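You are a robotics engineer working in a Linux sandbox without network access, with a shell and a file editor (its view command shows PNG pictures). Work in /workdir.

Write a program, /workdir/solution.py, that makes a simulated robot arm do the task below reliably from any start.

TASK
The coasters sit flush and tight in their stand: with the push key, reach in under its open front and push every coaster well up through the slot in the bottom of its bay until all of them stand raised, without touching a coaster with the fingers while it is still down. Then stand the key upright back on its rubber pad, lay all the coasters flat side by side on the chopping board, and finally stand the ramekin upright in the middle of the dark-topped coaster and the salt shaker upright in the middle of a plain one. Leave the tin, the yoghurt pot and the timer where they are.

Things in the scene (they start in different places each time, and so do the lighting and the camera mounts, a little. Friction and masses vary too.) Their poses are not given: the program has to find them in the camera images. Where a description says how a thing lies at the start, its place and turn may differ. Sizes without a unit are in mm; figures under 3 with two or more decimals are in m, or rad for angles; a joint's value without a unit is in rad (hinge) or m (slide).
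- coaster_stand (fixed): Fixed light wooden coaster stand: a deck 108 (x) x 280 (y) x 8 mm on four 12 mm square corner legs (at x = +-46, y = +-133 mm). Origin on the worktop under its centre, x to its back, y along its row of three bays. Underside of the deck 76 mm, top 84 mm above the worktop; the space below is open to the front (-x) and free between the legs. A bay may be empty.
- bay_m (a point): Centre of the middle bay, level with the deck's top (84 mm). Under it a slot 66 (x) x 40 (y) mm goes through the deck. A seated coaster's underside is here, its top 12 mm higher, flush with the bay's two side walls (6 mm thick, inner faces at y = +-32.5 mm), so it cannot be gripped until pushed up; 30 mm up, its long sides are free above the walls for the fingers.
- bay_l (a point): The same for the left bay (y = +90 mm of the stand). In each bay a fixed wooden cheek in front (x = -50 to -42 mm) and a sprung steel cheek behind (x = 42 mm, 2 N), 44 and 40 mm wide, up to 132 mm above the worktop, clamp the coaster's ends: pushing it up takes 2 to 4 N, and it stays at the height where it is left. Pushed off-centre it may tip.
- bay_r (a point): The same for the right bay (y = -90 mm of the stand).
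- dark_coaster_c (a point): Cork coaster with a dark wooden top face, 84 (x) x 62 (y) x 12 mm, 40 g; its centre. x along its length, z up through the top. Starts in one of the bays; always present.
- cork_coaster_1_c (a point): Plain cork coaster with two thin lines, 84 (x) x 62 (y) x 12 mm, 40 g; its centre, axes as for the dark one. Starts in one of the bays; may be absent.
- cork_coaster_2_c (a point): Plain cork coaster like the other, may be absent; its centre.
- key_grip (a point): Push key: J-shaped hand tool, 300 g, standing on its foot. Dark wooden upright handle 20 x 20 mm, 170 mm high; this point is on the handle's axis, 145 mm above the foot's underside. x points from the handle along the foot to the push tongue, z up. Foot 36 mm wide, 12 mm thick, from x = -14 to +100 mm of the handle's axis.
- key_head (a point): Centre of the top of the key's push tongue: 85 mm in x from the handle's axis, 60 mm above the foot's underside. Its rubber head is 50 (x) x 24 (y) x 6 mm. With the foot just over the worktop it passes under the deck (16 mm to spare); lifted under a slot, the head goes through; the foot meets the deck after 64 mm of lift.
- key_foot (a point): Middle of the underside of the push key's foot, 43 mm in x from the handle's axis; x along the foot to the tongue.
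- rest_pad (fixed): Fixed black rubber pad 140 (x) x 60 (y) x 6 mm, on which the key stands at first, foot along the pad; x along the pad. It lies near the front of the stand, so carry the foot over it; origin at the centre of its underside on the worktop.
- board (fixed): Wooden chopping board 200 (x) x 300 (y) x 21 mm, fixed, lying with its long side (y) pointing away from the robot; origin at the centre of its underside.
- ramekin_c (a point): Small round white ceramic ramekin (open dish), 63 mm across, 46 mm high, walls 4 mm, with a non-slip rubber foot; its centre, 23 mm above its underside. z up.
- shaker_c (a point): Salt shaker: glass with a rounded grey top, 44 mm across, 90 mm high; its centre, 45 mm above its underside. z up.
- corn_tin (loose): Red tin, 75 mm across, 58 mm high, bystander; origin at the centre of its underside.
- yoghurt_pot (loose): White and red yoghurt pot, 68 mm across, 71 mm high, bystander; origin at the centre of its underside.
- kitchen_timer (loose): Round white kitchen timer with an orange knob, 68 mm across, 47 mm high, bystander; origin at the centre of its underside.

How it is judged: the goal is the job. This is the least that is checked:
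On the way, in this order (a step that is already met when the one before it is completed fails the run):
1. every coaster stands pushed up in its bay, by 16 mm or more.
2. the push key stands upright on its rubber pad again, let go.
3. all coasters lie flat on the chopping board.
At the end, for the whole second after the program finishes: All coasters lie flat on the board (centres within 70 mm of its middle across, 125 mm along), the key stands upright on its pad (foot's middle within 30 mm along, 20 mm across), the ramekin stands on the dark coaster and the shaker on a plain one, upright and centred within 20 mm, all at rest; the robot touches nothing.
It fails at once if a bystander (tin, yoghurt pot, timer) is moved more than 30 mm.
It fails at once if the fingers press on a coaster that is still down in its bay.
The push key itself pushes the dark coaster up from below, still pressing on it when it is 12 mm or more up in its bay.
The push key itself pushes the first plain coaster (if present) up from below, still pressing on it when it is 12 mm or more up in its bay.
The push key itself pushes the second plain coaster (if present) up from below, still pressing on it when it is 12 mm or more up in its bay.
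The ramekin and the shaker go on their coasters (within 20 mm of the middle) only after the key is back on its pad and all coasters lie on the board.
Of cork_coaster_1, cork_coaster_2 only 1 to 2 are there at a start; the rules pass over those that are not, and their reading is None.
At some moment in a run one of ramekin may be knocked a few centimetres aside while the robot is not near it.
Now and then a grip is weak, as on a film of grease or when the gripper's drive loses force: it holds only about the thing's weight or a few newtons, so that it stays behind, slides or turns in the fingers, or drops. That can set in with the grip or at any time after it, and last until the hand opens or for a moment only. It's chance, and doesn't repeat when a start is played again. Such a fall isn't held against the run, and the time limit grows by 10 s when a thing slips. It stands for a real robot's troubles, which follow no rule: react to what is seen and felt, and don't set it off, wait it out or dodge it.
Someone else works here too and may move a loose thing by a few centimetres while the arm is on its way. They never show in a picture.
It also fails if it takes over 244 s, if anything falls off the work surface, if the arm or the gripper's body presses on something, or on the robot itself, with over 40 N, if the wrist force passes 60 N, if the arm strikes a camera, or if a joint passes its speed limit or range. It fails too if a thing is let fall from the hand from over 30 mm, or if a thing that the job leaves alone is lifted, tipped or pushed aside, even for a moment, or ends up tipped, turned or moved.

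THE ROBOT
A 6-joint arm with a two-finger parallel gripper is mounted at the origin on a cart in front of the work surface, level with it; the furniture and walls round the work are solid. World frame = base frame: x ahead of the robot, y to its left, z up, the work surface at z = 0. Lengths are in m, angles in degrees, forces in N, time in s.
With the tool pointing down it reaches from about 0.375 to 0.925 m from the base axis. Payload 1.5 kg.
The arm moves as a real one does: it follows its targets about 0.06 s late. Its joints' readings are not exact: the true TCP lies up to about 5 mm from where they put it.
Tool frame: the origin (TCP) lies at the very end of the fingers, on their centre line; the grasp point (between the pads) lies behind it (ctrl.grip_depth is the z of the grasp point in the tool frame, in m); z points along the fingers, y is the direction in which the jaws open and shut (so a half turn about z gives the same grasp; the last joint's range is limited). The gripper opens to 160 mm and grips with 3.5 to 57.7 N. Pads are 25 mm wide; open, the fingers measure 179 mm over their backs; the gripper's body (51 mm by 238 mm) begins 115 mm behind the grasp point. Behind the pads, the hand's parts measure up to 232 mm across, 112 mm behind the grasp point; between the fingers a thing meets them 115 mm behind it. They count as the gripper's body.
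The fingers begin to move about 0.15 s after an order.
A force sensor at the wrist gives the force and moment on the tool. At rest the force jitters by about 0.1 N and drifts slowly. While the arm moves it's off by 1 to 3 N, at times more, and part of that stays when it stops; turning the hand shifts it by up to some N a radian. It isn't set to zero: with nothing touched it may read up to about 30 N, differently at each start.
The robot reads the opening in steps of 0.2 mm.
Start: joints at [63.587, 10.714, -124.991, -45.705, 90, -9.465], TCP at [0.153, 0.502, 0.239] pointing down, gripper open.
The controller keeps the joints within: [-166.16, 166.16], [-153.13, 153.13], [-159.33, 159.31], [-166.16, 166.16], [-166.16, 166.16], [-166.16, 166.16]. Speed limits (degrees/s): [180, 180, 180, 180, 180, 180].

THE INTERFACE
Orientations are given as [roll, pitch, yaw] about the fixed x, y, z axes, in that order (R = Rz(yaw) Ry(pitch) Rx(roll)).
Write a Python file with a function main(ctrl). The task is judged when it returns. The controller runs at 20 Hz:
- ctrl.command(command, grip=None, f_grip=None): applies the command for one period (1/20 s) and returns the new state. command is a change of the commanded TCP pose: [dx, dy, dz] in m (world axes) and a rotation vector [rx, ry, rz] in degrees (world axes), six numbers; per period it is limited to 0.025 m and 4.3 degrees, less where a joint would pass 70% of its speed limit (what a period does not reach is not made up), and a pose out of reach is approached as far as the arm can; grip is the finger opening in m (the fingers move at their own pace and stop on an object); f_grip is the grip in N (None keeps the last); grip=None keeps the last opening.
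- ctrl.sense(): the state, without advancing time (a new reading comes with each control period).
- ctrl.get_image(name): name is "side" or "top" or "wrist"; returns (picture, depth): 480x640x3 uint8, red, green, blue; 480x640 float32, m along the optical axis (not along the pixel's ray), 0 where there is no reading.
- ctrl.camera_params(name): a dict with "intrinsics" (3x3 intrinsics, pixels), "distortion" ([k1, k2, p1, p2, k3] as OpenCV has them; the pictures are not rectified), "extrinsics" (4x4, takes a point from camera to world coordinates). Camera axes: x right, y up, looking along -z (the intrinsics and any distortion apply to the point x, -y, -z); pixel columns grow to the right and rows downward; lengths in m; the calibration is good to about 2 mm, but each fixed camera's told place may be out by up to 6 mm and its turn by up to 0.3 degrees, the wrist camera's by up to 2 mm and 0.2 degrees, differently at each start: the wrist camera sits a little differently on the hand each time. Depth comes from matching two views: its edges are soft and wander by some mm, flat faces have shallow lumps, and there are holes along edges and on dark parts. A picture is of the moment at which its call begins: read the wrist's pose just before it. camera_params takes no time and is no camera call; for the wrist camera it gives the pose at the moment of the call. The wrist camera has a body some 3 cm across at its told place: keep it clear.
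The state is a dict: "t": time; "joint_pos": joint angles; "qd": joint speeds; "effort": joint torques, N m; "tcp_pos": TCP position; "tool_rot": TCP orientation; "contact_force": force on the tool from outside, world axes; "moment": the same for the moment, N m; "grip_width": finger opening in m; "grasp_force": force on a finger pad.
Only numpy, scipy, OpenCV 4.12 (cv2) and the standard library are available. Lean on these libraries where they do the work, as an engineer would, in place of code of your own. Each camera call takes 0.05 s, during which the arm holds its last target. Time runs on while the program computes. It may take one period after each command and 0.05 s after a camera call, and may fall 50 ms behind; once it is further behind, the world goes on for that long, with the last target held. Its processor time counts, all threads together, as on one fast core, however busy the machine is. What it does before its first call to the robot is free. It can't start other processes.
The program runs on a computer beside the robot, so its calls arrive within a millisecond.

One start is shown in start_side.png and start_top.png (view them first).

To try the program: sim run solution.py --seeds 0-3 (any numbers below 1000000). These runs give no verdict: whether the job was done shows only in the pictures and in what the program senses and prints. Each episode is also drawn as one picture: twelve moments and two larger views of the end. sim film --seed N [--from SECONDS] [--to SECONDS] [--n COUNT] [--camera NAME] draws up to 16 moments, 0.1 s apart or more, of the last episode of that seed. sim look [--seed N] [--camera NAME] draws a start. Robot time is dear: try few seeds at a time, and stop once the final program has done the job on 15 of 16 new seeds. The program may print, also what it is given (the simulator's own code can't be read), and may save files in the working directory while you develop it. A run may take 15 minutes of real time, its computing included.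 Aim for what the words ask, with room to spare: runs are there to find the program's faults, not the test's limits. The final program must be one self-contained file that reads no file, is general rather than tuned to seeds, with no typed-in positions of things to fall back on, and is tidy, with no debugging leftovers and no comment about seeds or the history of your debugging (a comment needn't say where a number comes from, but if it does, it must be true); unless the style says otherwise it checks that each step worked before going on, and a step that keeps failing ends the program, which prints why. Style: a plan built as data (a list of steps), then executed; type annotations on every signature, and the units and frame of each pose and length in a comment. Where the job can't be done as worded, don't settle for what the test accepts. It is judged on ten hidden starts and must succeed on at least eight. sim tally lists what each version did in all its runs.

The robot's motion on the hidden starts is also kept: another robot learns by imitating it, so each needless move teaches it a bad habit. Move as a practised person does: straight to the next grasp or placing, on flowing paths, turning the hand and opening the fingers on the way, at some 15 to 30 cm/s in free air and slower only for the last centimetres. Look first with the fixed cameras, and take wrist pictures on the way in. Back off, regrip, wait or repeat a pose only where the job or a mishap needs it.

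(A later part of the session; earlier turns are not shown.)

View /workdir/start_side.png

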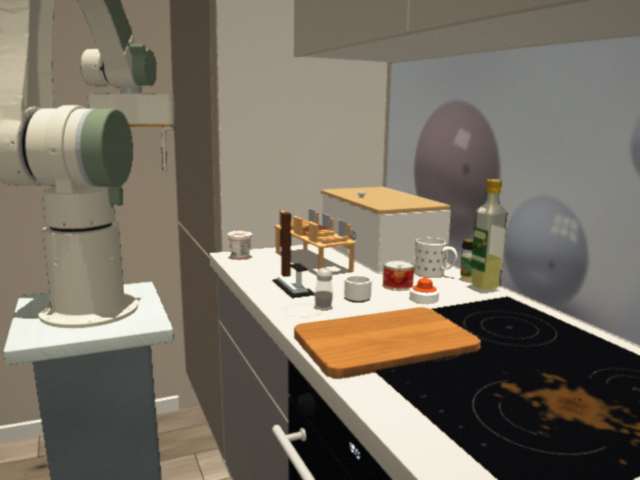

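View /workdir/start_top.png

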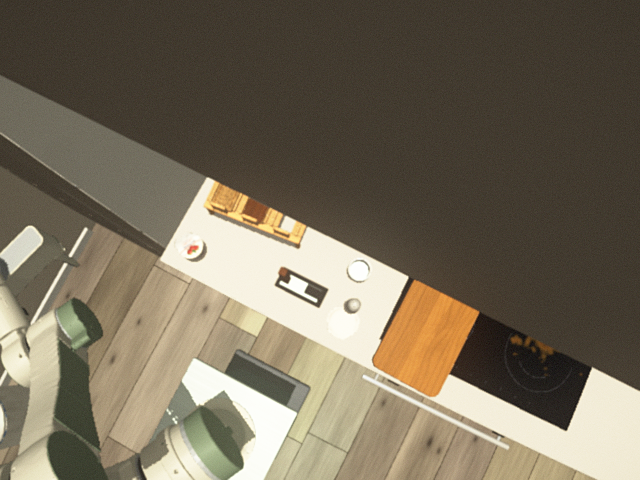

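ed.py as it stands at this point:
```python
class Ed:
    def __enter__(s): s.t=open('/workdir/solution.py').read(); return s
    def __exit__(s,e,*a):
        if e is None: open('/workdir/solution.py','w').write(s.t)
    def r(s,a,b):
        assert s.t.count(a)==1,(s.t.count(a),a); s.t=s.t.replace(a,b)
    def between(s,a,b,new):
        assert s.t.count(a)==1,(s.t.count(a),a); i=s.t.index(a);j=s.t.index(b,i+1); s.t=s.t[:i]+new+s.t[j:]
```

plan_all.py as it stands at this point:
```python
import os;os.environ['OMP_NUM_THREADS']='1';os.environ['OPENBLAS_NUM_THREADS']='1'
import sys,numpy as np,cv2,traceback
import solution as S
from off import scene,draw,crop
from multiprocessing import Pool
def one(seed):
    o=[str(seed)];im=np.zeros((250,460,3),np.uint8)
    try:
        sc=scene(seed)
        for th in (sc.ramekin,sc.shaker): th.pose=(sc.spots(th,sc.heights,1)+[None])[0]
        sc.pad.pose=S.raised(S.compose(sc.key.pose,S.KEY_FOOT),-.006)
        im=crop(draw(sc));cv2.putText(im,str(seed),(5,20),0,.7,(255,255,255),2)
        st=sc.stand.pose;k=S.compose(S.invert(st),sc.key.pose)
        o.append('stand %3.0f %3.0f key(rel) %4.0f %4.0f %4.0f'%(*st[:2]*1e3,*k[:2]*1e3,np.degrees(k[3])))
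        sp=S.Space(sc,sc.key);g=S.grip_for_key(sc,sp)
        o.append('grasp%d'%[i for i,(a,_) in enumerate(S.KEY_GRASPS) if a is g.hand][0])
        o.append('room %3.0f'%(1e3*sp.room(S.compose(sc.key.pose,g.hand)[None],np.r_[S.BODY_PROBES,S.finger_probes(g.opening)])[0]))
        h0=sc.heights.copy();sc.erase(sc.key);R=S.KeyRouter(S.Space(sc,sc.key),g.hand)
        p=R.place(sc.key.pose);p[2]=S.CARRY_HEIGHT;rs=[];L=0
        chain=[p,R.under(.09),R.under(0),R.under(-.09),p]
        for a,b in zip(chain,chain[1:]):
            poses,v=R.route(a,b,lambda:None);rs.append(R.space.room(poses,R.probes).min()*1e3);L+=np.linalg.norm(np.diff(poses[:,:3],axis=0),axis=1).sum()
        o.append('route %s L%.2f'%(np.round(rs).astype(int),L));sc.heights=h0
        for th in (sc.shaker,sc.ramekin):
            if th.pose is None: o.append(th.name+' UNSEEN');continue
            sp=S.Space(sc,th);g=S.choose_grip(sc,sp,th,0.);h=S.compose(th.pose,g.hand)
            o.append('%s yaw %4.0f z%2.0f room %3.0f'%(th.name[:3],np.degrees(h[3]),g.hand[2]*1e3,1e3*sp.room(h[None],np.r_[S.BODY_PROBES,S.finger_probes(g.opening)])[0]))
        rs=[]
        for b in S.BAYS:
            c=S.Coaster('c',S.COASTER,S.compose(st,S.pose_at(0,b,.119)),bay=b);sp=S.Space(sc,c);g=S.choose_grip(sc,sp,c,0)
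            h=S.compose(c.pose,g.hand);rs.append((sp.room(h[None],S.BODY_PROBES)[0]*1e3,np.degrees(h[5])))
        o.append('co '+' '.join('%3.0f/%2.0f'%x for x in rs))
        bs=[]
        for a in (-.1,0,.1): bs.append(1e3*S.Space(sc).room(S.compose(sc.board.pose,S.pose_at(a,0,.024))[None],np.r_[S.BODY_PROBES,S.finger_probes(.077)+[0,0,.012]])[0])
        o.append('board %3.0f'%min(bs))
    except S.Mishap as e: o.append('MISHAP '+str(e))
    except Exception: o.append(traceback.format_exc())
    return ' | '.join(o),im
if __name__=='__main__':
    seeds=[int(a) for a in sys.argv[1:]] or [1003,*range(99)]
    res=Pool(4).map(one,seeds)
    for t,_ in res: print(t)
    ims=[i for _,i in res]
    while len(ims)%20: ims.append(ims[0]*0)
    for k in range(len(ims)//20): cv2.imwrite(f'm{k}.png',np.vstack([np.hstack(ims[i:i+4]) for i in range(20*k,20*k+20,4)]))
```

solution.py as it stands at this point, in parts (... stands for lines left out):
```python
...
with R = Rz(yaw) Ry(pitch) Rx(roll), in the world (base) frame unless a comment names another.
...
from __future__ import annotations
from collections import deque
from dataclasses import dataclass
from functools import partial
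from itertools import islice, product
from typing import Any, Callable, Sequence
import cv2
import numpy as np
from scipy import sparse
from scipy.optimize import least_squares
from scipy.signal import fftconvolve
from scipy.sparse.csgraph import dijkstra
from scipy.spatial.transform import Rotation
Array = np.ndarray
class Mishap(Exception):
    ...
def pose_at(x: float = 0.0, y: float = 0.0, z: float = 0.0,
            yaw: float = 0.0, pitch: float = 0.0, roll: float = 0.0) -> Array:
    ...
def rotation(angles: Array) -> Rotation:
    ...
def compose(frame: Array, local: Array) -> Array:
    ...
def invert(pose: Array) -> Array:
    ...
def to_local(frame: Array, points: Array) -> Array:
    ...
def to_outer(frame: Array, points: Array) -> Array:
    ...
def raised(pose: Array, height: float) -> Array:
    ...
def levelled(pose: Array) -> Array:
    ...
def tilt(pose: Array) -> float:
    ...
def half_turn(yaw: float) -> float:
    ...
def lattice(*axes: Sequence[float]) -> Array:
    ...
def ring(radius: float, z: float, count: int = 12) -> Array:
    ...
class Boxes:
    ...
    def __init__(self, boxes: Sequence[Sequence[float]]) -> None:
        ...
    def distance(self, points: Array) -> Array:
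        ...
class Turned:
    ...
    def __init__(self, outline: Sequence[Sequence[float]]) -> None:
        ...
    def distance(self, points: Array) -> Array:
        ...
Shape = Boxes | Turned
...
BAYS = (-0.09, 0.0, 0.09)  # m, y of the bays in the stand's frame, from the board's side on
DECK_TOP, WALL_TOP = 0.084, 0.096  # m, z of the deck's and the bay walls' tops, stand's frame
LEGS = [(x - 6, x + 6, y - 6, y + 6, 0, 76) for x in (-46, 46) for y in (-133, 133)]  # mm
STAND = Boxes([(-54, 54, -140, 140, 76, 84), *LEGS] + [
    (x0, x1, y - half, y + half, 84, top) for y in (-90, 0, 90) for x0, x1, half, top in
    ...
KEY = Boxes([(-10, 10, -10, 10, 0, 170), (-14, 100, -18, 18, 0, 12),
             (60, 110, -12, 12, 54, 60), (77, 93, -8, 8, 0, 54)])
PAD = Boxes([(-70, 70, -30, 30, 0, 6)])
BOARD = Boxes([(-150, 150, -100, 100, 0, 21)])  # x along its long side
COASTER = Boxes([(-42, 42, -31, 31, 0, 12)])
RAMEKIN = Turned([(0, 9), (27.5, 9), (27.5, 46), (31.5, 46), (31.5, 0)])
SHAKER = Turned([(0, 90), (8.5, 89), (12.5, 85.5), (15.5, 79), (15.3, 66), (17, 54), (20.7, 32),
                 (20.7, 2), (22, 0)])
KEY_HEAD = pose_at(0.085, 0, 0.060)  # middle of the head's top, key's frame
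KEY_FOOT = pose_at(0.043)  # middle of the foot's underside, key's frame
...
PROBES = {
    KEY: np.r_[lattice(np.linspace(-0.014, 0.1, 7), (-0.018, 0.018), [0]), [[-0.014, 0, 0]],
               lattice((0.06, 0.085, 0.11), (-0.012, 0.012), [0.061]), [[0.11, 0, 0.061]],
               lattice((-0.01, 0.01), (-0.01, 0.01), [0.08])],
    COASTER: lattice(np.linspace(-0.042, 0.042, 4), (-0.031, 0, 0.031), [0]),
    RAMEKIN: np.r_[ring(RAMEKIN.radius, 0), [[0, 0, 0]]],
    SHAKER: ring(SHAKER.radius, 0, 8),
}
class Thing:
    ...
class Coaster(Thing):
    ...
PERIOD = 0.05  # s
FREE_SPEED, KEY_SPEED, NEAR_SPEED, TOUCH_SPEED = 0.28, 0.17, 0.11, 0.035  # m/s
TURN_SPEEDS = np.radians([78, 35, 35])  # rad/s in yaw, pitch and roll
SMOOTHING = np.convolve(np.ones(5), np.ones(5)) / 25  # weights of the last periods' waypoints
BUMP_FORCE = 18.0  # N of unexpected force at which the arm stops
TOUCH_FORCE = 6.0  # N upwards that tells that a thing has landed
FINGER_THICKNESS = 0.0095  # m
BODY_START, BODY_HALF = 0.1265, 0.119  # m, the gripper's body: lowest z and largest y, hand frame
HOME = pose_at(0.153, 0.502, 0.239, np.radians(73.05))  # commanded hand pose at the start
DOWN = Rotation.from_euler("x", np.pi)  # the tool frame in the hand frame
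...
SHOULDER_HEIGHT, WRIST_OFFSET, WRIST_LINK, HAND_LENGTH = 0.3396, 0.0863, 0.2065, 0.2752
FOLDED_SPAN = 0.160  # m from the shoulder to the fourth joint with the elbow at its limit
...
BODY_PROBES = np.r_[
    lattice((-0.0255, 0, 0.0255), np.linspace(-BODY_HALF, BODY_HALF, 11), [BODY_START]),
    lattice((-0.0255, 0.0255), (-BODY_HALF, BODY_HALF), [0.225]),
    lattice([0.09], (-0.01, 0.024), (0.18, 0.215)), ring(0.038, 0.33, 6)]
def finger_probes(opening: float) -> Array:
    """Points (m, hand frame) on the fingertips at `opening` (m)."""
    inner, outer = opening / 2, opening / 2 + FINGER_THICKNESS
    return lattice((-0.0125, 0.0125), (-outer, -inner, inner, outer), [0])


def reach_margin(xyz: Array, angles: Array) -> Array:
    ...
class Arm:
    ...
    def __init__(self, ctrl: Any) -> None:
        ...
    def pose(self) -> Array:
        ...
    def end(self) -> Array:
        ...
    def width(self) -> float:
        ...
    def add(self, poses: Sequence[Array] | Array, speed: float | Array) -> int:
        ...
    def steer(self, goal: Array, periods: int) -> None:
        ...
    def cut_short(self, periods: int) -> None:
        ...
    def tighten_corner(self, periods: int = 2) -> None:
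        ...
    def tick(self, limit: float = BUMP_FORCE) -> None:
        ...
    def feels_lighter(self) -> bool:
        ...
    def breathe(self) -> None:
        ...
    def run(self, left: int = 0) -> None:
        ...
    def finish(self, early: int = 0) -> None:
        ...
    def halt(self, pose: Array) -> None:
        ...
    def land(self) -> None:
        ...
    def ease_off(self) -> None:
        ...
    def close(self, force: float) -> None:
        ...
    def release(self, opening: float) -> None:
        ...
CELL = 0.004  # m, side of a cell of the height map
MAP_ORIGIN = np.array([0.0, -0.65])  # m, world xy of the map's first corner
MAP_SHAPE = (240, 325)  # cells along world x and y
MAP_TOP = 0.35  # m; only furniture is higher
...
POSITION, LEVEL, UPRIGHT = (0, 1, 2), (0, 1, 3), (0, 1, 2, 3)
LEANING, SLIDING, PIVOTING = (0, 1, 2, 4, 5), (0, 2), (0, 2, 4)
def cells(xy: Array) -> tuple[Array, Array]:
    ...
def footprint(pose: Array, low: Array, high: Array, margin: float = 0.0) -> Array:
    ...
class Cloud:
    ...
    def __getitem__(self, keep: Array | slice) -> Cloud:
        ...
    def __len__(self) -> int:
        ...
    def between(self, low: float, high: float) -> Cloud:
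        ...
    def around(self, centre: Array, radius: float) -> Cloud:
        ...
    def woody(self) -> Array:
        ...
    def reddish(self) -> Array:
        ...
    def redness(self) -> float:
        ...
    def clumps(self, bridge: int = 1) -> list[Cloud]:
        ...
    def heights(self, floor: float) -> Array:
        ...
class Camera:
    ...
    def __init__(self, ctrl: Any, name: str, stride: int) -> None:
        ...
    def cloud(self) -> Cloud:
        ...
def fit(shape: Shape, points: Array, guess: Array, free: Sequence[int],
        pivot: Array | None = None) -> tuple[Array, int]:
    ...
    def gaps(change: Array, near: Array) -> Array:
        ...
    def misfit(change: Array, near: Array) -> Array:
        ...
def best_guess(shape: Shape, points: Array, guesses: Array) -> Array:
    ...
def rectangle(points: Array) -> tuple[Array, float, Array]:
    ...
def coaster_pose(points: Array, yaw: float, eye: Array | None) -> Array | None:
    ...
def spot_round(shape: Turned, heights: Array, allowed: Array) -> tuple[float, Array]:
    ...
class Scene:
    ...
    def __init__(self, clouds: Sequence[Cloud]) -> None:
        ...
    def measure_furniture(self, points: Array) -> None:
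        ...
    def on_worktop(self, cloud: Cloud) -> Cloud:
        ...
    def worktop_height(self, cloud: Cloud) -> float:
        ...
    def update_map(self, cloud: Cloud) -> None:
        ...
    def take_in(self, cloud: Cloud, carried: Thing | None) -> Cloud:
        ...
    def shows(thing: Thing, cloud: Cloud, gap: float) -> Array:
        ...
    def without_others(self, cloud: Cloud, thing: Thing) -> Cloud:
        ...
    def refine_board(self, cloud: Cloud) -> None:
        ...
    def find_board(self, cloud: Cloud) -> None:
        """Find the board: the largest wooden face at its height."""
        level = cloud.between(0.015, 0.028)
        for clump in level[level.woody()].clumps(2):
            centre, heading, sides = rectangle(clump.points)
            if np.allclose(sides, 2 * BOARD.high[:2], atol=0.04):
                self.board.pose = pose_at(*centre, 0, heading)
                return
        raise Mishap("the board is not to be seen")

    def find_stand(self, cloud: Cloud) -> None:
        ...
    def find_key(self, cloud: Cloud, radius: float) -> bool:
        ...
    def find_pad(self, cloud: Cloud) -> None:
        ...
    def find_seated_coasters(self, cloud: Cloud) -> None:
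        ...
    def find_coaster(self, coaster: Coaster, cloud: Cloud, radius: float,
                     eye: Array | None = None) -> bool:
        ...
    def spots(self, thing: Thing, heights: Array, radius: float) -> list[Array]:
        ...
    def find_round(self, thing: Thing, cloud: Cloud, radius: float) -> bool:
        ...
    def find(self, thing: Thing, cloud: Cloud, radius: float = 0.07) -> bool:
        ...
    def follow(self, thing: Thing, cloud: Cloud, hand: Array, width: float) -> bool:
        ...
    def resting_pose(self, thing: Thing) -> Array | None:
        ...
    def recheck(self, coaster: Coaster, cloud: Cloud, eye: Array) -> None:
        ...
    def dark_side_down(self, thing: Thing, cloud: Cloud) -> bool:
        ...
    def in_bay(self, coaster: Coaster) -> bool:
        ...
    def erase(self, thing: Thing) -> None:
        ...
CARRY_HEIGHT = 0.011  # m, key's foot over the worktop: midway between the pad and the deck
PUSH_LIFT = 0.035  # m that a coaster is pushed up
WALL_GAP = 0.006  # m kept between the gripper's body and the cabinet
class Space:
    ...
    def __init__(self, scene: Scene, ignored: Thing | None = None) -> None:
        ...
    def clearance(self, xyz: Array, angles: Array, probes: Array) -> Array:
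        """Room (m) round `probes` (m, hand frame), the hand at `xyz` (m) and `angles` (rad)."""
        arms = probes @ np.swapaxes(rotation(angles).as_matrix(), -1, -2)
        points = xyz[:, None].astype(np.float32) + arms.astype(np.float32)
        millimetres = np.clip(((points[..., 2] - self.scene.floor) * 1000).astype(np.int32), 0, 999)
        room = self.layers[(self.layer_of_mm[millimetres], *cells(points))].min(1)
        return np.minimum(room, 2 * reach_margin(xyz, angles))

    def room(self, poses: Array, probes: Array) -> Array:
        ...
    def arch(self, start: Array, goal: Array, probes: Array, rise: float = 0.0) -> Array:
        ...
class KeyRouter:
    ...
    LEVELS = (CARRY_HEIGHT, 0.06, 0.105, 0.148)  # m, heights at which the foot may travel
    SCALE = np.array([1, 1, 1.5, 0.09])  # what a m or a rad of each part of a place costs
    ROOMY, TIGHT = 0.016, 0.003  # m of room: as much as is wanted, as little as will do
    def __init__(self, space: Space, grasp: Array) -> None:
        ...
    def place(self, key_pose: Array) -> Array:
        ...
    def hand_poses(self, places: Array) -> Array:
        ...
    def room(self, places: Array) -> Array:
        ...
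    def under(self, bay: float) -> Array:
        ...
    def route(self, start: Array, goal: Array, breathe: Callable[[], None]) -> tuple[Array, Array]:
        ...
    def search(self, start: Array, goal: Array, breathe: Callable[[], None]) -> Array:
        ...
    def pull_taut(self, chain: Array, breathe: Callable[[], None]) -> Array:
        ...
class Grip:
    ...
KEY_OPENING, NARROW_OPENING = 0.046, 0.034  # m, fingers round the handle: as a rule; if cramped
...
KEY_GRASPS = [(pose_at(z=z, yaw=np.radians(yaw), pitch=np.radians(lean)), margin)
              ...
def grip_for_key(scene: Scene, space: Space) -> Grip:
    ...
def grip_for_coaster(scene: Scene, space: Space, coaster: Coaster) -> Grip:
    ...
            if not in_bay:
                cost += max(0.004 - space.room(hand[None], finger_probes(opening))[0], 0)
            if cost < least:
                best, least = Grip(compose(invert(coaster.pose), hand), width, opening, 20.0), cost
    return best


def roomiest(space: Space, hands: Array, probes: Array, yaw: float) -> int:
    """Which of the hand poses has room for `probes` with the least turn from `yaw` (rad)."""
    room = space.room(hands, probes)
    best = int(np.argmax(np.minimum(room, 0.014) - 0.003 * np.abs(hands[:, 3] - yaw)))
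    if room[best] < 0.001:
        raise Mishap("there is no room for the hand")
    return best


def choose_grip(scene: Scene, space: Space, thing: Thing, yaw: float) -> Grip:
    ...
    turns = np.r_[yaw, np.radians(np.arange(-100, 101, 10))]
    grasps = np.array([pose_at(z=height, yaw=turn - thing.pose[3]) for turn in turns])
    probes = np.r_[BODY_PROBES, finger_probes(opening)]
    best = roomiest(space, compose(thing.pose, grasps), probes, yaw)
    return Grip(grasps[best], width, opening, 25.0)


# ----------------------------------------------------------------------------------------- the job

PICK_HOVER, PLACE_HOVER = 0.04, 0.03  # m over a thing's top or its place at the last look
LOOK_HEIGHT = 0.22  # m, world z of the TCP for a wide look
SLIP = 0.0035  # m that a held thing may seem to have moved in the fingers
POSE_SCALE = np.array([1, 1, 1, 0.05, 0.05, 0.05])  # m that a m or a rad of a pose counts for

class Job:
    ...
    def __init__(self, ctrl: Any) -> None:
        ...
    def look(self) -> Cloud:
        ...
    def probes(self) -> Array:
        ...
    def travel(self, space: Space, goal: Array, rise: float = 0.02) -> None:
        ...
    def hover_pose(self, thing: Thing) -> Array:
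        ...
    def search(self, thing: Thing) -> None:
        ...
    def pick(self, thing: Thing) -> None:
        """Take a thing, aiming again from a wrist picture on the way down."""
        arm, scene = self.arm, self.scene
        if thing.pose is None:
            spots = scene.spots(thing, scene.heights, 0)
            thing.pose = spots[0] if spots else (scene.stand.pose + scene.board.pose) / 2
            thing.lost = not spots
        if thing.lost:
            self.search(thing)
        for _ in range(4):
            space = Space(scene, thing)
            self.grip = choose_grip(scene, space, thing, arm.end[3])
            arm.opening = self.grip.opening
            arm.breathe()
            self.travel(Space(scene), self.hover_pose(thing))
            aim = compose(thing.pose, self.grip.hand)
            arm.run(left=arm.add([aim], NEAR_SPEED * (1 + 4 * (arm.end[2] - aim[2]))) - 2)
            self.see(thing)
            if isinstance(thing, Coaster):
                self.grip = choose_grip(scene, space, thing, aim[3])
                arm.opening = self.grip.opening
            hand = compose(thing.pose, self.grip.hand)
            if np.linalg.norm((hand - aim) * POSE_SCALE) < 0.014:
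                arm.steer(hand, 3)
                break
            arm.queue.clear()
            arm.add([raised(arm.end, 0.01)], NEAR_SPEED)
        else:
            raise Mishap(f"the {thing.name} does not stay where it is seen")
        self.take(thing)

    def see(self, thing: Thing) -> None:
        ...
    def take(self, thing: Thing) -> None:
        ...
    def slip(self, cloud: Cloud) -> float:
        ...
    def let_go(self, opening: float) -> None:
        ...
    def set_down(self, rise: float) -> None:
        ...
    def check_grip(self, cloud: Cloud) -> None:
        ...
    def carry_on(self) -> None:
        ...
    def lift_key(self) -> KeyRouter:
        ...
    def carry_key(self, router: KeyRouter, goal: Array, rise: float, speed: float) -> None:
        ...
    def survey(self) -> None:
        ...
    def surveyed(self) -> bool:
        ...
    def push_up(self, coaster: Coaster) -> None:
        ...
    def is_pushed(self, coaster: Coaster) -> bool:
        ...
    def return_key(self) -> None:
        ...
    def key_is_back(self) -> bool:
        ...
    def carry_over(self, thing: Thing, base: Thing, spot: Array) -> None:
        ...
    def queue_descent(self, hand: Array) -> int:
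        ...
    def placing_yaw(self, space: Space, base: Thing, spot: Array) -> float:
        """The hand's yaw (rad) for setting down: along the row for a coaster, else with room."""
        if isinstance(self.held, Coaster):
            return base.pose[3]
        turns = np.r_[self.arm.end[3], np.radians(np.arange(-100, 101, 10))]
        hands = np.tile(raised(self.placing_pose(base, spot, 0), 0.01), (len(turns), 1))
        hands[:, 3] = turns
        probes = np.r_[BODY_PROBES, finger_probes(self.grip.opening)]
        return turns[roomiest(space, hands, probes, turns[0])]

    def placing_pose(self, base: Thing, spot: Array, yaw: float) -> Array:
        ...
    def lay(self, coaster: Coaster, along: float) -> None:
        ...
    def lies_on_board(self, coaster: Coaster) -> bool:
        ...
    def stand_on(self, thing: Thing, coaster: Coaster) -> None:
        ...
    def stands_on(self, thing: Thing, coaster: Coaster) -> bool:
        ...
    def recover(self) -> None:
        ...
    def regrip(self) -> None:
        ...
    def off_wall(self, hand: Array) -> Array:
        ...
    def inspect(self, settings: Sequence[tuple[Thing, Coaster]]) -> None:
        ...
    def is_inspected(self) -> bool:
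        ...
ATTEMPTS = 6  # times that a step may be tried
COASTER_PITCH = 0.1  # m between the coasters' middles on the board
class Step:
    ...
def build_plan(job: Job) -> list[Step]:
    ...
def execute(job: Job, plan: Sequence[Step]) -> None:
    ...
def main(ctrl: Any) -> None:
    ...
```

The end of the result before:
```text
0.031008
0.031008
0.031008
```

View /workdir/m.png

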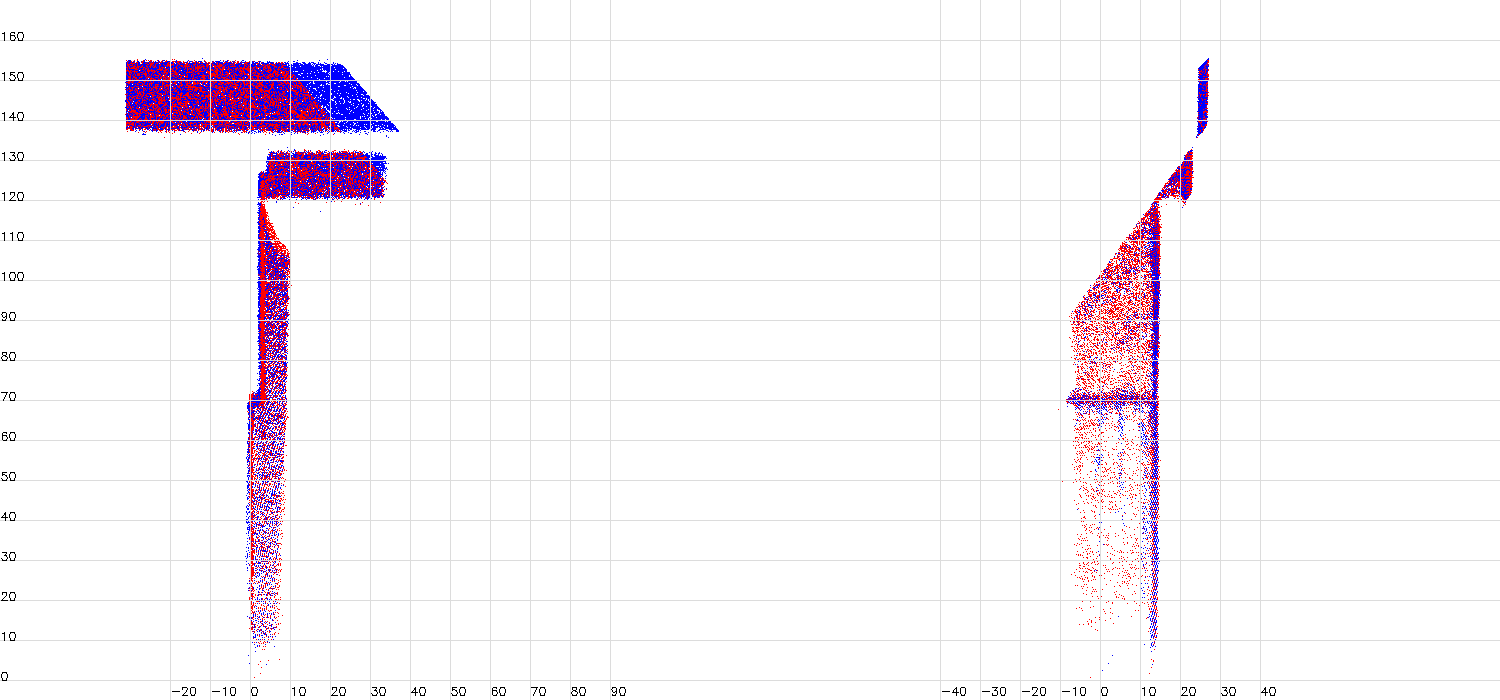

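```bash
cd /workdir && python3 - <<'E'
import sys;sys.path.insert(0,'/workdir')
from ed import Ed
with Ed() as e:
    e.r('''    """Points (m, hand frame) on the fingertips at `opening` (m)."""
    inner, outer = opening / 2, opening / 2 + FINGER_THICKNESS
    return lattice((-0.0125, 0.0125), (-outer, -inner, inner, outer), [0])
''','''    """Points (m, hand frame) on the fingers' tips and backs at `opening` (m)."""
    inner, outer = opening / 2, opening / 2 + FINGER_THICKNESS
    return np.r_[lattice((-0.0125, 0.0125), (-outer, -inner, inner, outer), [0]),
                 lattice((-0.0125, 0.0125), (-outer, outer), [0.08])]
''')
    e.r('''        for clump in level[level.woody()].clumps(2):
            centre, heading, sides = rectangle(clump.points)
            if np.allclose(sides, 2 * BOARD.high[:2], atol=0.04):
''','''        wood = level[level.woody()]
        solid = cv2.morphologyEx((wood.heights(0) > 0).view(np.uint8), cv2.MORPH_CLOSE, np.ones((3, 3)))
        solid = cv2.morphologyEx(solid, cv2.MORPH_OPEN, np.ones((11, 11)))  # without stray points
        for clump in wood[solid[cells(wood.points)] > 0].clumps(3):
            centre, heading, sides = rectangle(clump.points)
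            if np.allclose(sides, 2 * BOARD.high[:2], atol=0.05):
''')
    e.r('''        solid = cv2.morphologyEx((wood.heights(0) > 0).view(np.uint8), cv2.MORPH_CLOSE, np.ones((3, 3)))
''','''        seen = (wood.heights(0) > 0).view(np.uint8)
        solid = cv2.morphologyEx(seen, cv2.MORPH_CLOSE, np.ones((3, 3)))
''')
    e.r('''        millimetres = np.clip(((points[..., 2] - self.scene.floor) * 1000).astype(np.int32), 0, 999)
''','''        height = points[..., 2] - self.scene.stand.pose[2]  # m over the worktop
        millimetres = np.clip((height * 1000).astype(np.int32), 0, 999)
''')
    e.between("def roomiest(","# ----------------------------------------------------------------------------------------- the job",'''def roomiest(space: Space, hands: Array, opening: float, yaw: float) -> tuple[int, float]:
    """Which of the hand poses has room at `opening` (m) with the least turn from `yaw` (rad), and
    how much (m).
    """
    room = space.room(hands, np.r_[BODY_PROBES, finger_probes(opening)])
    best = int(np.argmax(np.minimum(room, 0.014) - 0.003 * np.abs(hands[:, 3] - yaw)))
    return best, room[best]


TURNS = np.radians(np.arange(-100, 101, 10))  # rad, world yaws of the hand at a round thing
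# The fingertips' height over a round thing's underside and its width there (m), best first.
ROUND_GRASPS = {RAMEKIN: [(0.012, 0.063)], SHAKER: [(0.018, 0.044), (0.062, 0.032)]}


def grip_for_round(space: Space, thing: Thing, yaw: float) -> Grip:
    """Take the ramekin or the shaker low and from straight above, unless there is no room for that;
    the hand is now turned to `yaw` (rad).
    """
    chosen, most = None, 0.0
    for lean, (height, width) in product(np.radians([0, 20, -20]), ROUND_GRASPS[thing.shape]):
        opening = width + 0.018  # m
        grasps = np.array([pose_at(z=height, yaw=turn - thing.pose[3], pitch=lean)
                           for turn in (yaw, *TURNS)])  # hand poses in the thing's frame
        best, room = roomiest(space, compose(thing.pose, grasps), opening, yaw)
        if room > most:
            chosen, most = Grip(grasps[best], width, opening, 25.0), room
        if most > 0.005:
            break
    if chosen is None:
        raise Mishap(f"there is no room for the hand at the {thing.name}")
    return chosen


def choose_grip(scene: Scene, space: Space, thing: Thing, yaw: float) -> Grip:
    """How to take a thing, with the hand now turned to `yaw` (rad)."""
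    if thing is scene.key:
        return grip_for_key(scene, space)
    if isinstance(thing, Coaster):
        return grip_for_coaster(scene, space, thing)
    return grip_for_round(space, thing, yaw)


''')
    e.r('''        turns = np.r_[self.arm.end[3], np.radians(np.arange(-100, 101, 10))]
''','''        turns = np.r_[self.arm.end[3], TURNS]
''')
    e.r('''        probes = np.r_[BODY_PROBES, finger_probes(self.grip.opening)]
        return turns[roomiest(space, hands, probes, turns[0])]
''','''        best, room = roomiest(space, hands, self.grip.opening, turns[0])
        if room < 0:
            raise Mishap(f"there is no room for the hand over the {base.name}")
        return turns[best]
''')
    e.r('''            if np.linalg.norm((hand - aim) * POSE_SCALE) < 0.014:
                arm.steer(hand, 3)
''','''            blocked = (thing.shape in ROUND_GRASPS
                       and Space(scene, thing).room(hand[None], self.probes())[0] < 0)
            if np.linalg.norm((hand - aim) * POSE_SCALE) < 0.014 and not blocked:
                arm.steer(hand, 3)
''')
    e.r('''raise Mishap(f"the {thing.name} does not stay where it is seen")''','''raise Mishap(f"the hand cannot be brought down on the {thing.name}")''')
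s=open('plan_all.py').read()
s=s.replace("""o.append('%s yaw %4.0f z%2.0f room %3.0f'%(th.name[:3],np.degrees(h[3]),""","""o.append('%s yaw %4.0f/%3.0f z%2.0f room %3.0f'%(th.name[:3],np.degrees(h[3]),np.degrees(h[4]),""")
s=s.replace("        o.append('board %3.0f'%min(bs))\n","        o.append('board %3.0f %4.0f %3.0f'%(*sc.board.pose[:2]*1e3,np.degrees(sc.board.pose[3])))\n")
open('plan_all.py','w').write(s)
E
python3 plan_all.py > pa.txt; cat pa.txt
```

```text
1003 | stand 447 128 key(rel)   86 -186  -84 | grasp4 | room  20 | route [10 14 15 10] L1.10 | sha yaw   50/  0 z62 room  10 | ram yaw    0/  0 z12 room  15 | co 145/ 0 116/ 0  22/ 0 | board 498 -354  -5
0 | stand 522 205 key(rel)  -16 -215  -89 | grasp2 | room  -2 | route [6 4 6 7] L0.85 | sha yaw    0/  0 z18 room  40 | ram yaw    0/  0 z12 room  19 | co 135/ 0  44/ 0   6/15 | board 509 -347   1
1 | stand 463  76 key(rel)   96   67  -91 | grasp1 | room   7 | route [6 6 6 6] L1.39 | sha yaw   20/  0 z18 room  18 | ram yaw   40/  0 z12 room   6 | co 205/ 0 171/ 0  83/ 0 | board 505 -357   3
2 | stand 544 141 key(rel) -109   11  -82 | grasp0 | room   7 | route [4 4 6 4] L0.80 | sha yaw    0/  0 z18 room  15 | ram yaw    0/  0 z12 room  14 | co 206/ 0 118/ 0  26/ 0 | board 504 -344   3
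3 | stand 557  23 key(rel) -110  -20  -96 | grasp0 | room  -2 | route [6 2 4 6] L0.56 | sha yaw  -70/  0 z18 room  14 | ram yaw  -60/  0 z12 room  11 | co 244/ 0 228/ 0 136/ 0 | board 499 -363  -5
4 | stand 577 180 key(rel) -153  -91  -82 | grasp1 | room  11 | route [6 6 6 6] L0.62 | sha yaw    0/  0 z18 room  23 | ram yaw   50/  0 z12 room  16 | co 159/ 0  67/ 0   2/ 6 | board 497 -349  -3
5 | stand 548 167 key(rel)  -68 -186  -88 | grasp0 | room  11 | route [ 7 10 10  7] L0.75 | sha yaw    0/  0 z18 room  19 | ram yaw    0/  0 z12 room  14 | co 142/ 0  90/ 0  10/ 3 | board 489 -379  -3
6 | stand 558  73 key(rel) -115   71  -90 | grasp0 | room   6 | route [-2 -2  6  6] L0.41 | sha yaw    0/  0 z18 room  15 | ram yaw    0/  0 z12 room  30 | co 272/ 0 179/ 0  91/ 0 | board 508 -354   4
7 | stand 592 206 key(rel) -145  -82  -83 | grasp1 | room  11 | route [ 7  9 10  7] L0.59 | sha yaw    0/  0 z18 room  33 | ram yaw   50/  0 z12 room  16 | co 139/ 0  48/ 0   4/15 | board 504 -354  -0
8 | stand 442 124 key(rel)  -37 -216  -95 | grasp4 | room  42 | route [10 16 14 10] L0.83 | sha yaw  -30/  0 z18 room  14 | ram yaw    0/  0 z12 room  27 | co 169/ 0 118/ 0  28/ 0 | board 510 -361   3
9 | stand 593 107 key(rel) -146   -0  -87 | grasp0 | room  74 | route [7 6 6 6] L0.99 | sha yaw    0/  0 z18 room  14 | ram yaw   30/  0 z12 room  16 | co 118/ 0 106/ 0  66/ 0 | board 500 -344  -0
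10 | stand 559 190 key(rel) -106 -168  -93 | grasp1 | room   2 | route [2 6 6 2] L0.78 | sha yaw    0/  0 z18 room  43 | ram yaw    0/  0 z12 room  36 | co 152/ 0  62/ 0   6/ 9 | board 500 -367  -4
11 | stand 585  93 key(rel) -166  -34  -98 | grasp0 | room   7 | route [6 9 7 6] L0.49 | sha yaw    0/  0 z18 room  36 | ram yaw    0/  0 z12 room  26 | co 239/ 0 162/ 0  74/ 0 | board 487 -380   6
12 | stand 590 162 key(rel)  -70 -252  -76 | grasp0 | room   4 | route [ 4  6 10  4] L0.96 | sha yaw    0/  0 z18 room  38 | ram yaw    0/  0 z12 room  14 | co 182/ 0  91/ 0   7/ 0 | board 499 -348  -3
13 | stand 581 142 key(rel) -143 -153  -86 | grasp0 | room   2 | route [ 4 10  9  4] L0.82 | sha yaw    0/  0 z18 room  22 | ram yaw    0/  0 z12 room  36 | co 197/ 0 104/ 0  16/ 0 | board 496 -347  -3
14 | stand 578 124 key(rel) -139  -22 -100 | grasp0 | room   2 | route [6 2 2 6] L0.90 | sha yaw   10/  0 z18 room  18 | ram yaw    0/  0 z12 room  18 | co 149/ 0 127/ 0  38/ 0 | board 506 -376   5
15 | stand 545  69 key(rel)  -95   14  -97 | grasp0 | room   6 | route [4 2 6 6] L0.84 | sha yaw   60/  0 z18 room  15 | ram yaw   50/  0 z12 room  15 | co 267/ 0 178/ 0  90/ 0 | board 493 -357  -7
16 | stand 601 197 key(rel)  -68 -298  -88 | grasp1 | room 124 | route [6 6 6 6] L0.89 | sha yaw    0/  0 z18 room  35 | ram yaw    0/  0 z12 room  30 | co 135/ 0  48/ 0   6/15 | board 492 -369  -4
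17 | stand 522  56 key(rel) -107   64  -87 | grasp0 | room  -2 | route [-2 -2 10  6] L0.41 | sha yaw    0/  0 z18 room  52 | ram yaw  -70/  0 z12 room   7 | co 288/ 0 202/ 0 114/ 0 | board 497 -385  -2
18 | stand 587  62 key(rel) -126   -6  -79 | grasp0 | room   2 | MISHAP there is no clear way for the key
19 | stand 559  53 key(rel) -116  -28  -80 | grasp0 | room   2 | MISHAP there is no clear way for the key
20 | stand 491 143 key(rel)  -73 -214  -95 | grasp0 | room  43 | route [6 6 6 4] L0.85 | sha yaw    0/  0 z62 room  30 | ram yaw    0/  0 z12 room   6 | co 205/ 0 114/ 0  26/ 0 | board 504 -371   1
21 | stand 575  11 key(rel) -104   80  -96 | grasp0 | room  32 | route [6 6 6 6] L0.39 | sha yaw    0/  0 z18 room  26 | ram yaw  -60/  0 z12 room  15 | co 220/ 0 250/ 0 157/ 0 | board 501 -382   2
22 | stand 577  23 key(rel) -114   34  -97 | grasp0 | room  -2 | MISHAP there is no clear way for the key
23 | stand 555  74 key(rel) -122   97  -84 | grasp0 | room  -2 | route [2 6 6 2] L0.42 | sha yaw   40/  0 z18 room  24 | ram yaw   20/  0 z12 room   6 | co 273/ 0 182/ 0  94/ 0 | board 496 -358  -1
24 | stand 491 181 key(rel)  -65 -225  -89 | grasp0 | room  -2 | route [4 6 6 4] L0.85 | sha yaw    0/  0 z18 room  20 | ram yaw   80/  0 z12 room  11 | co 156/ 0  68/ 0   6/ 6 | board 503 -380  -1
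25 | stand 537 197 key(rel) -111  -75  -94 | grasp1 | room   6 | route [7 7 2 6] L1.01 | sha yaw    0/  0 z18 room  45 | ram yaw   40/  0 z12 room  15 | co 154/ 0  66/ 0  10/12 | board 496 -356  -4
26 | stand 556 182 key(rel) -124 -172  -79 | grasp1 | room   4 | route [ 4 10  6  4] L1.11 | sha yaw    0/  0 z18 room  32 | ram yaw    0/  0 z12 room  22 | co 158/ 0  68/ 0   6/ 6 | board 491 -343   1
27 | stand 468 144 key(rel)  -40 -190  -84 | grasp0 | room  14 | route [ 6 10 10  7] L0.78 | sha yaw    0/  0 z18 room  22 | ram yaw    0/  0 z12 room  23 | co 206/ 0 114/ 0  26/ 0 | board 495 -351  -6
28 | stand 570  76 key(rel) -124   51  -94 | grasp0 | room   4 | MISHAP there is no clear way for the key
29 | stand 539  89 key(rel) -101   64  -94 | grasp0 | room   4 | route [-2 -2  6  6] L0.42 | sha yaw    0/  0 z18 room  19 | ram yaw  -50/  0 z12 room  11 | co 249/ 0 160/ 0  67/ 0 | board 501 -354  -2
30 | stand 451 118 key(rel)   89    5  -88 | grasp2 | room   2 | route [ 6 10 10  6] L1.36 | sha yaw    0/  0 z18 room  18 | ram yaw   50/  0 z12 room  14 | co 178/ 0 138/ 0  50/ 0 | board 506 -386   2
31 | stand 583 180 key(rel)  -80 -203  -88 | grasp0 | room  14 | route [6 6 6 6] L0.75 | sha yaw    0/  0 z18 room  24 | ram yaw  -80/  0 z12 room  24 | co 118/ 0  68/ 0   6/ 6 | board 498 -373   4
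32 | stand 453  54 key(rel)  102   62  -91 | grasp4 | room   4 | route [ 4 18 18  4] L1.48 | sha yaw  -50/  0 z18 room  20 | ram yaw   20/  0 z12 room  11 | co 159/ 0 179/ 0 108/ 0 | board 510 -367   4
33 | stand 498 193 key(rel)   43 -209  -77 | grasp1 | room  34 | route [6 6 6 6] L0.95 | sha yaw    0/  0 z18 room  77 | ram yaw  -60/ 20 z12 room   7 | co 148/ 0  55/ 0   6/ 9 | board 499 -382   2
34 | stand 584  86 key(rel) -115 -126  -86 | grasp0 | room  48 | route [ 2 10  6  2] L0.65 | sha yaw    0/  0 z18 room  24 | ram yaw   60/  0 z12 room  18 | co 254/ 0 167/ 0  81/ 0 | board 510 -369   5
35 | stand 526  66 key(rel) -111  -75 -102 | grasp0 | room  -2 | route [ 2 10  2  2] L0.58 | sha yaw   40/  0 z18 room  24 | ram yaw  -10/  0 z12 room  16 | co 276/ 0 186/ 0 105/ 0 | board 508 -347  -5
36 | stand 444 104 key(rel)  105   12  -86 | grasp4 | room  10 | route [ 6 14 16  6] L1.39 | sha yaw   30/  0 z18 room  18 | ram yaw    0/  0 z12 room  19 | co 141/ 0 154/ 0  62/ 0 | board 491 -370  -3
37 | stand 587  86 key(rel) -100    6  -97 | grasp0 | room  -2 | route [6 4 6 6] L0.88 | sha yaw    0/  0 z18 room  58 | ramekin UNSEEN | co 245/ 0 164/ 0  72/ 0 | board 495 -383  -3
38 | stand 586  78 key(rel) -152  -47  -89 | grasp0 | room   4 | route [4 6 6 4] L0.51 | sha yaw  -10/  0 z18 room  14 | ram yaw    0/  0 z12 room  14 | co 125/ 0 115/ 0  72/ 0 | board 504 -359  -3
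39 | stand 514 204 key(rel)  -34 -220  -84 | grasp1 | room   7 | route [4 6 6 4] L0.82 | sha yaw    0/  0 z18 room  36 | ram yaw   50/  0 z12 room  15 | co 142/ 0  54/ 0   6/15 | board 496 -382  -0
40 | stand 584  93 key(rel) -121   -5  -86 | grasp0 | room   6 | route [6 6 6 6] L0.99 | sha yaw    0/  0 z18 room  74 | ram yaw    0/  0 z12 room  24 | co 242/ 0 153/ 0  62/ 0 | board 495 -380  -2
41 | stand 594  64 key(rel) -124  -21  -91 | grasp0 | room   6 | route [ 6  2 -2  2] L0.90 | sha yaw    0/  0 z18 room  40 | ram yaw    0/  0 z12 room  41 | co 235/ 0 194/ 0 102/ 0 | board 505 -378   4
42 | stand 449  43 key(rel)  100   32  -96 | grasp4 | room 127 | route [ 6 18 13  6] L1.48 | sha yaw   30/  0 z18 room  20 | ram yaw    0/  0 z12 room  22 | co 177/ 0 167/ 0 126/ 0 | board 502 -353  -1
43 | stand 550  42 key(rel) -130  -54  -94 | grasp0 | room  18 | route [4 6 6 7] L0.81 | sha yaw   20/  0 z18 room  14 | ram yaw   70/  0 z12 room   9 | co 267/ 0 203/ 0 116/ 0 | board 496 -356  -2
44 | stand 581 164 key(rel) -106 -191  -93 | grasp0 | room   7 | route [ 7 10 10  7] L0.73 | sha yaw    0/  0 z18 room  22 | ram yaw   20/  0 z12 room  14 | co 168/ 0  82/ 0   6/ 0 | board 510 -375   3
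45 | stand 520 201 key(rel)  -38 -199  -96 | grasp1 | room  26 | route [6 6 6 6] L0.78 | sha yaw    0/  0 z18 room  51 | ram yaw   10/  0 z12 room  19 | co 150/ 0  62/ 0  14/15 | board 498 -379  -3
46 | stand 605 172 key(rel) -143  -38  -92 | grasp0 | room   2 | route [ 4  6 10  4] L0.50 | sha yaw    0/  0 z18 room  23 | ram yaw  -70/ 20 z12 room   4 | co 171/ 0  90/ 0  10/ 3 | board 508 -362   3
47 | stand 507 121 key(rel)  -60 -203  -83 | grasp0 | room   7 | route [6 6 6 6] L0.80 | sha yaw  -70/  0 z18 room  10 | ram yaw   10/  0 z12 room  14 | co 220/ 0 131/ 0  42/ 0 | board 510 -354   2
48 | stand 586  78 key(rel) -118  -76  -93 | grasp0 | room   2 | MISHAP there is no clear way for the key
49 | stand 567 180 key(rel)  -96 -220  -92 | grasp1 | room   4 | route [6 6 6 6] L0.79 | sha yaw    0/  0 z18 room  14 | ram yaw   20/  0 z12 room   7 | co 128/ 0  59/ 0  -2/ 9 | board 507 -367   3
50 | stand 512 180 key(rel)  -72 -199  -97 | grasp0 | room  26 | route [ 6  6  6 10] L0.77 | sha yaw  -50/  0 z18 room  16 | ram yaw  -70/  0 z12 room  15 | co 150/ 0  64/ 0  10/ 9 | board 490 -358   2
51 | stand 539  41 key(rel) -103   25  -93 | grasp0 | room  10 | route [7 2 6 4] L0.66 | sha yaw    0/  0 z18 room  27 | ram yaw  -10/  0 z12 room  14 | co 266/ 0 218/ 0 126/ 0 | board 496 -369  -0
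52 | stand 579 127 key(rel) -117   -7  -90 | grasp0 | room   2 | route [2 2 4 4] L0.90 | sha yaw  -10/  0 z18 room  18 | ram yaw   70/  0 z12 room  16 | co 218/ 0 125/ 0  37/ 0 | board 511 -377  -2
53 | stand 530  71 key(rel)  -96   46  -99 | grasp0 | room  -2 | MISHAP there is no clear way for the key
54 | stand 522 136 key(rel)   26 -214  -93 | grasp0 | room  38 | route [ 6 10 10  6] L0.92 | sha yaw    0/  0 z18 room  23 | ram yaw    0/  0 z12 room  15 | co 209/ 0 117/ 0  34/ 0 | board 510 -372   0
55 | stand 594 145 key(rel) -133  -65  -88 | grasp0 | room   6 | route [6 6 4 6] L0.86 | sha yaw   10/  0 z18 room  12 | ram yaw    0/  0 z12 room  22 | co 199/ 0 112/ 0  26/ 0 | board 499 -377   4
56 | stand 542 180 key(rel) -108  -27  -92 | grasp0 | room   2 | route [ 4  2 -2  2] L0.97 | sha yaw    0/  0 z18 room  53 | ram yaw  -10/ 20 z12 room  10 | co 158/ 0  76/ 0  14/ 9 | board 502 -361   3
57 | stand 443 160 key(rel)   44 -195  -80 | grasp5 | room   7 | route [ 6 14 14  6] L0.98 | sha yaw    0/  0 z18 room  32 | ram yaw    0/  0 z12 room  56 | co 146/ 0  82/ 0  -2/ 3 | board 508 -354   5
58 | stand 558 112 key(rel) -120   -4  -90 | grasp0 | room   2 | route [2 4 6 2] L0.88 | sha yaw   70/  0 z18 room  15 | ram yaw   70/  0 z12 room  11 | co 235/ 0 144/ 0  58/ 0 | board 497 -367  -1
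59 | stand 588  29 key(rel) -114   71  -94 | grasp0 | room  -2 | route [-2 -2  6  6] L0.58 | sha yaw    0/  0 z18 room  54 | ram yaw   30/  0 z12 room  16 | co 223/ 0 214/ 0 123/ 0 | board 504 -378   1
60 | stand 562  58 key(rel)  -92   32  -88 | grasp0 | room  19 | route [4 6 6 6] L0.64 | sha yaw    0/  0 z18 room  22 | ram yaw   40/  0 z12 room  14 | co 262/ 0 190/ 0  99/ 0 | board 509 -370   2
61 | stand 529  35 key(rel) -101   57  -91 | grasp0 | room   4 | route [-2 -2 10  4] L0.39 | sha yaw   30/  0 z18 room  15 | ram yaw    0/  0 z12 room  18 | co 197/ 0 173/ 0 112/ 0 | board 503 -389   1
62 | stand 528 204 key(rel)  -38 -251  -98 | grasp1 | room  27 | route [ 7 10 10  7] L0.91 | sha yaw  -30/  0 z18 room  16 | ram yaw    0/  0 z12 room  51 | co 137/ 0  48/ 0  10/15 | board 501 -372  -2
63 | stand 552  91 key(rel) -103 -188  -94 | grasp0 | room  33 | route [6 6 6 6] L0.99 | sha yaw  -80/  0 z18 room   7 | ram yaw  -10/  0 z12 room  15 | co 247/ 0 156/ 0  64/ 0 | board 499 -369   3
64 | stand 598  87 key(rel) -178   47  -78 | grasp0 | room   4 | route [ 6  6 -2 -2] L0.63 | sha yaw    0/  0 z18 room  29 | ram yaw    0/  0 z12 room  14 | co 235/ 0 151/ 0  62/ 0 | board 500 -351   1
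65 | stand 549 205 key(rel) -112 -190  -80 | grasp1 | room   2 | route [ 6 10 10  6] L0.77 | sha yaw    0/  0 z18 room  32 | ram yaw    0/  0 z12 room  18 | co 134/ 0  43/ 0   6/15 | board 505 -383   4
66 | stand 542  78 key(rel) -108  -52  -81 | grasp0 | room   4 | route [ 4 -2  2  2] L1.01 | sha yaw    0/  0 z18 room  16 | ram yaw   70/  0 z12 room  18 | co 269/ 0 176/ 0  87/ 0 | board 491 -386   1
67 | stand 542  53 key(rel) -116 -116  -88 | grasp0 | room   4 | MISHAP there is no clear way for the key
68 | stand 532 180 key(rel)  -92 -198  -90 | grasp0 | room   2 | route [ 2 10  6  2] L0.77 | sha yaw  -70/  0 z18 room  14 | ramekin UNSEEN | co 158/ 0  71/ 0  -2/ 6 | board 497 -383   0
69 | stand 550  95 key(rel) -105    2  -97 | grasp0 | room   6 | route [6 2 6 6] L0.83 | sha yaw    0/  0 z18 room  40 | ram yaw   50/  0 z12 room  16 | co 240/ 0 150/ 0  61/ 0 | board 498 -384   4
70 | stand 526 110 key(rel) -104  -77  -99 | grasp0 | room   7 | route [6 6 2 6] L1.05 | sha yaw  -60/  0 z18 room  14 | ram yaw  -50/  0 z12 room  20 | co 231/ 0 139/ 0  51/ 0 | board 496 -356   2
71 | stand 594 109 key(rel) -122 -109  -94 | grasp0 | room  50 | MISHAP there is no clear way for the key
72 | stand 477 122 key(rel)  107 -211  -91 | grasp0 | room  55 | route [6 7 9 6] L1.08 | sha yaw    0/  0 z18 room  16 | ram yaw   40/  0 z12 room  10 | co 207/ 0 128/ 0  46/ 0 | board 508 -350  -4
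73 | stand 593  40 key(rel) -125  100  -98 | grasp0 | room   4 | route [2 2 9 6] L0.53 | sha yaw    0/  0 z18 room  29 | ram yaw   60/  0 z12 room  18 | co 226/ 0 210/ 0 118/ 0 | board 488 -373  -6
74 | stand 576 164 key(rel) -120 -102  -93 | grasp0 | room  -2 | MISHAP there is no clear way for the key
75 | stand 549 162 key(rel)  -58 -207  -93 | grasp0 | room  30 | route [6 6 6 7] L0.77 | sha yaw    0/  0 z18 room  50 | ram yaw    0/  0 z12 room  24 | co 175/ 0  86/ 0   4/ 0 | board 509 -351  -4
76 | stand 599 196 key(rel) -134 -133  -96 | grasp1 | room  66 | route [10  6  6  6] L0.87 | sha yaw  -20/  0 z18 room  15 | ramekin UNSEEN | co 130/ 0  42/ 0   2/15 | board 504 -350  -4
77 | stand 594  72 key(rel) -142   40  -81 | grasp0 | room   6 | route [6 6 2 6] L0.53 | sha yaw    0/  0 z18 room  74 | ram yaw   40/  0 z12 room  18 | co 238/ 0 174/ 0  84/ 0 | board 501 -357   1
78 | stand 587  71 key(rel) -161   59  -95 | grasp0 | room   2 | route [2 6 6 4] L0.50 | sha yaw    0/  0 z18 room  24 | ram yaw  -40/  0 z12 room  10 | co 244/ 0 178/ 0  90/ 0 | board 501 -376  -0
79 | stand 554  97 key(rel) -118   47  -86 | grasp0 | room   6 | MISHAP there is no clear way for the key
80 | stand 545  79 key(rel)  -88   53  -94 | grasp0 | room   4 | MISHAP there is no clear way for the key
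81 | stand 582 175 key(rel) -128 -213  -95 | grasp0 | room   4 | route [4 6 6 4] L0.78 | sha yaw    0/  0 z18 room  35 | ram yaw -100/  0 z12 room   7 | co 170/ 0  82/ 0  10/ 6 | board 495 -371   5
82 | stand 571 187 key(rel) -132   -9  -98 | grasp0 | room   7 | route [6 4 6 6] L0.82 | sha yaw  -50/  0 z18 room  15 | ram yaw    0/  0 z12 room  30 | co 154/ 0  70/ 0   6/ 9 | board 503 -358   0
83 | stand 551  95 key(rel) -110   25  -92 | grasp0 | room   2 | route [ 2  2 -2  2] L1.15 | sha yaw   20/  0 z18 room  18 | ram yaw  -30/  0 z12 room  12 | co 247/ 0 158/ 0  66/ 0 | board 486 -352  -3
84 | stand 550  83 key(rel) -115  120 -102 | grasp0 | room  -2 | route [2 6 6 2] L0.44 | sha yaw   10/  0 z18 room  19 | ram yaw   20/  0 z12 room  18 | co 251/ 0 159/ 0  71/ 0 | board 499 -374   5
85 | stand 503 200 key(rel)  -59 -247  -78 | grasp1 | room  54 | route [6 6 7 7] L0.80 | sha yaw    0/  0 z18 room  27 | ram yaw    0/  0 z12 room  30 | co 150/ 0  62/ 0   6/12 | board 508 -383   3
86 | stand 565  24 key(rel) -161  130  -80 | grasp0 | room   4 | route [6 6 6 7] L0.50 | sha yaw    0/  0 z18 room  50 | ram yaw  -20/  0 z12 room  18 | co 234/ 0 230/ 0 137/ 0 | board 501 -368   3
87 | stand 511 139 key(rel)  -94 -219  -90 | grasp0 | room  50 | route [6 6 6 6] L0.83 | sha yaw  -60/  0 z18 room   7 | ram yaw   40/  0 z12 room  14 | co 199/ 0 110/ 0  26/ 0 | board 503 -376  -6
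88 | stand 511 157 key(rel)  -60 -209  -97 | grasp0 | room   2 | route [2 6 6 2] L0.80 | sha yaw    0/  0 z18 room  14 | ram yaw    0/  0 z12 room  14 | co 190/ 0  98/ 0  10/ 0 | board 496 -362   1
89 | stand 520 199 key(rel)   36 -205  -96 | grasp1 | room   2 | route [2 6 6 2] L0.93 | sha yaw    0/  0 z18 room  29 | ram yaw   20/  0 z12 room  12 | co 150/ 0  62/ 0   6/12 | board 503 -353   0
90 | stand 604 189 key(rel)  -75 -200  -87 | grasp0 | room  28 | route [6 6 6 6] L0.71 | sha yaw    0/  0 z18 room  55 | ram yaw  -60/  0 z12 room   7 | co 147/ 0  60/ 0   6/ 9 | board 489 -361  -4
91 | stand 557 199 key(rel) -102 -159  -93 | grasp1 | room   6 | route [ 9 10  6  6] L0.75 | sha yaw  -20/  0 z18 room  12 | ram yaw  -60/  0 z12 room  15 | co 154/ 0  62/ 0   6/12 | board 502 -354  -1
92 | stand 534  51 key(rel) -107   11  -88 | grasp0 | room   6 | route [6 2 6 6] L0.70 | sha yaw   30/  0 z18 room   7 | ram yaw   20/  0 z12 room   9 | co 278/ 0 199/ 0 110/ 0 | board 491 -369   1
93 | stand 506 138 key(rel)  -21 -194  -85 | grasp0 | room  21 | route [6 6 6 6] L0.80 | sha yaw    0/  0 z18 room  30 | ram yaw  -30/  0 z12 room  18 | co 196/ 0 108/ 0  16/ 0 | board 494 -386  -3
94 | stand 564 132 key(rel) -127  -36  -90 | grasp0 | room  -2 | route [6 6 4 6] L1.03 | sha yaw    0/  0 z18 room  63 | ram yaw    0/  0 z12 room  44 | co 218/ 0 130/ 0  38/ 0 | board 506 -367  -4
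95 | stand 602 143 key(rel) -141  -23  -89 | grasp0 | room   2 | route [6 6 6 6] L0.48 | sha yaw    0/  0 z18 room  18 | ram yaw    0/  0 z12 room  34 | co 189/ 0 100/ 0  11/ 0 | board 496 -373  -0
96 | stand 544  54 key(rel) -122  114  -99 | grasp0 | room   2 | route [ 4 10 10  4] L0.44 | sha yaw    0/  0 z18 room  15 | ram yaw   40/  0 z12 room  18 | co 191/ 0 153/ 0  99/ 0 | board 504 -386   0
97 | stand 557  82 key(rel) -115  -77  -85 | grasp0 | room  42 | route [ 9  6 -2  6] L0.55 | sha yaw    0/  0 z18 room  20 | ram yaw  -40/  0 z12 room  18 | co 270/ 0 178/ 0  90/ 0 | board 504 -352   1
98 | stand 523  43 key(rel) -103   83  -90 | grasp0 | room   6 | route [4 4 6 6] L0.44 | sha yaw   40/  0 z18 room  16 | ram yaw   50/  0 z12 room  14 | co 281/ 0 203/ 0 111/ 0 | board 490 -351   5
```

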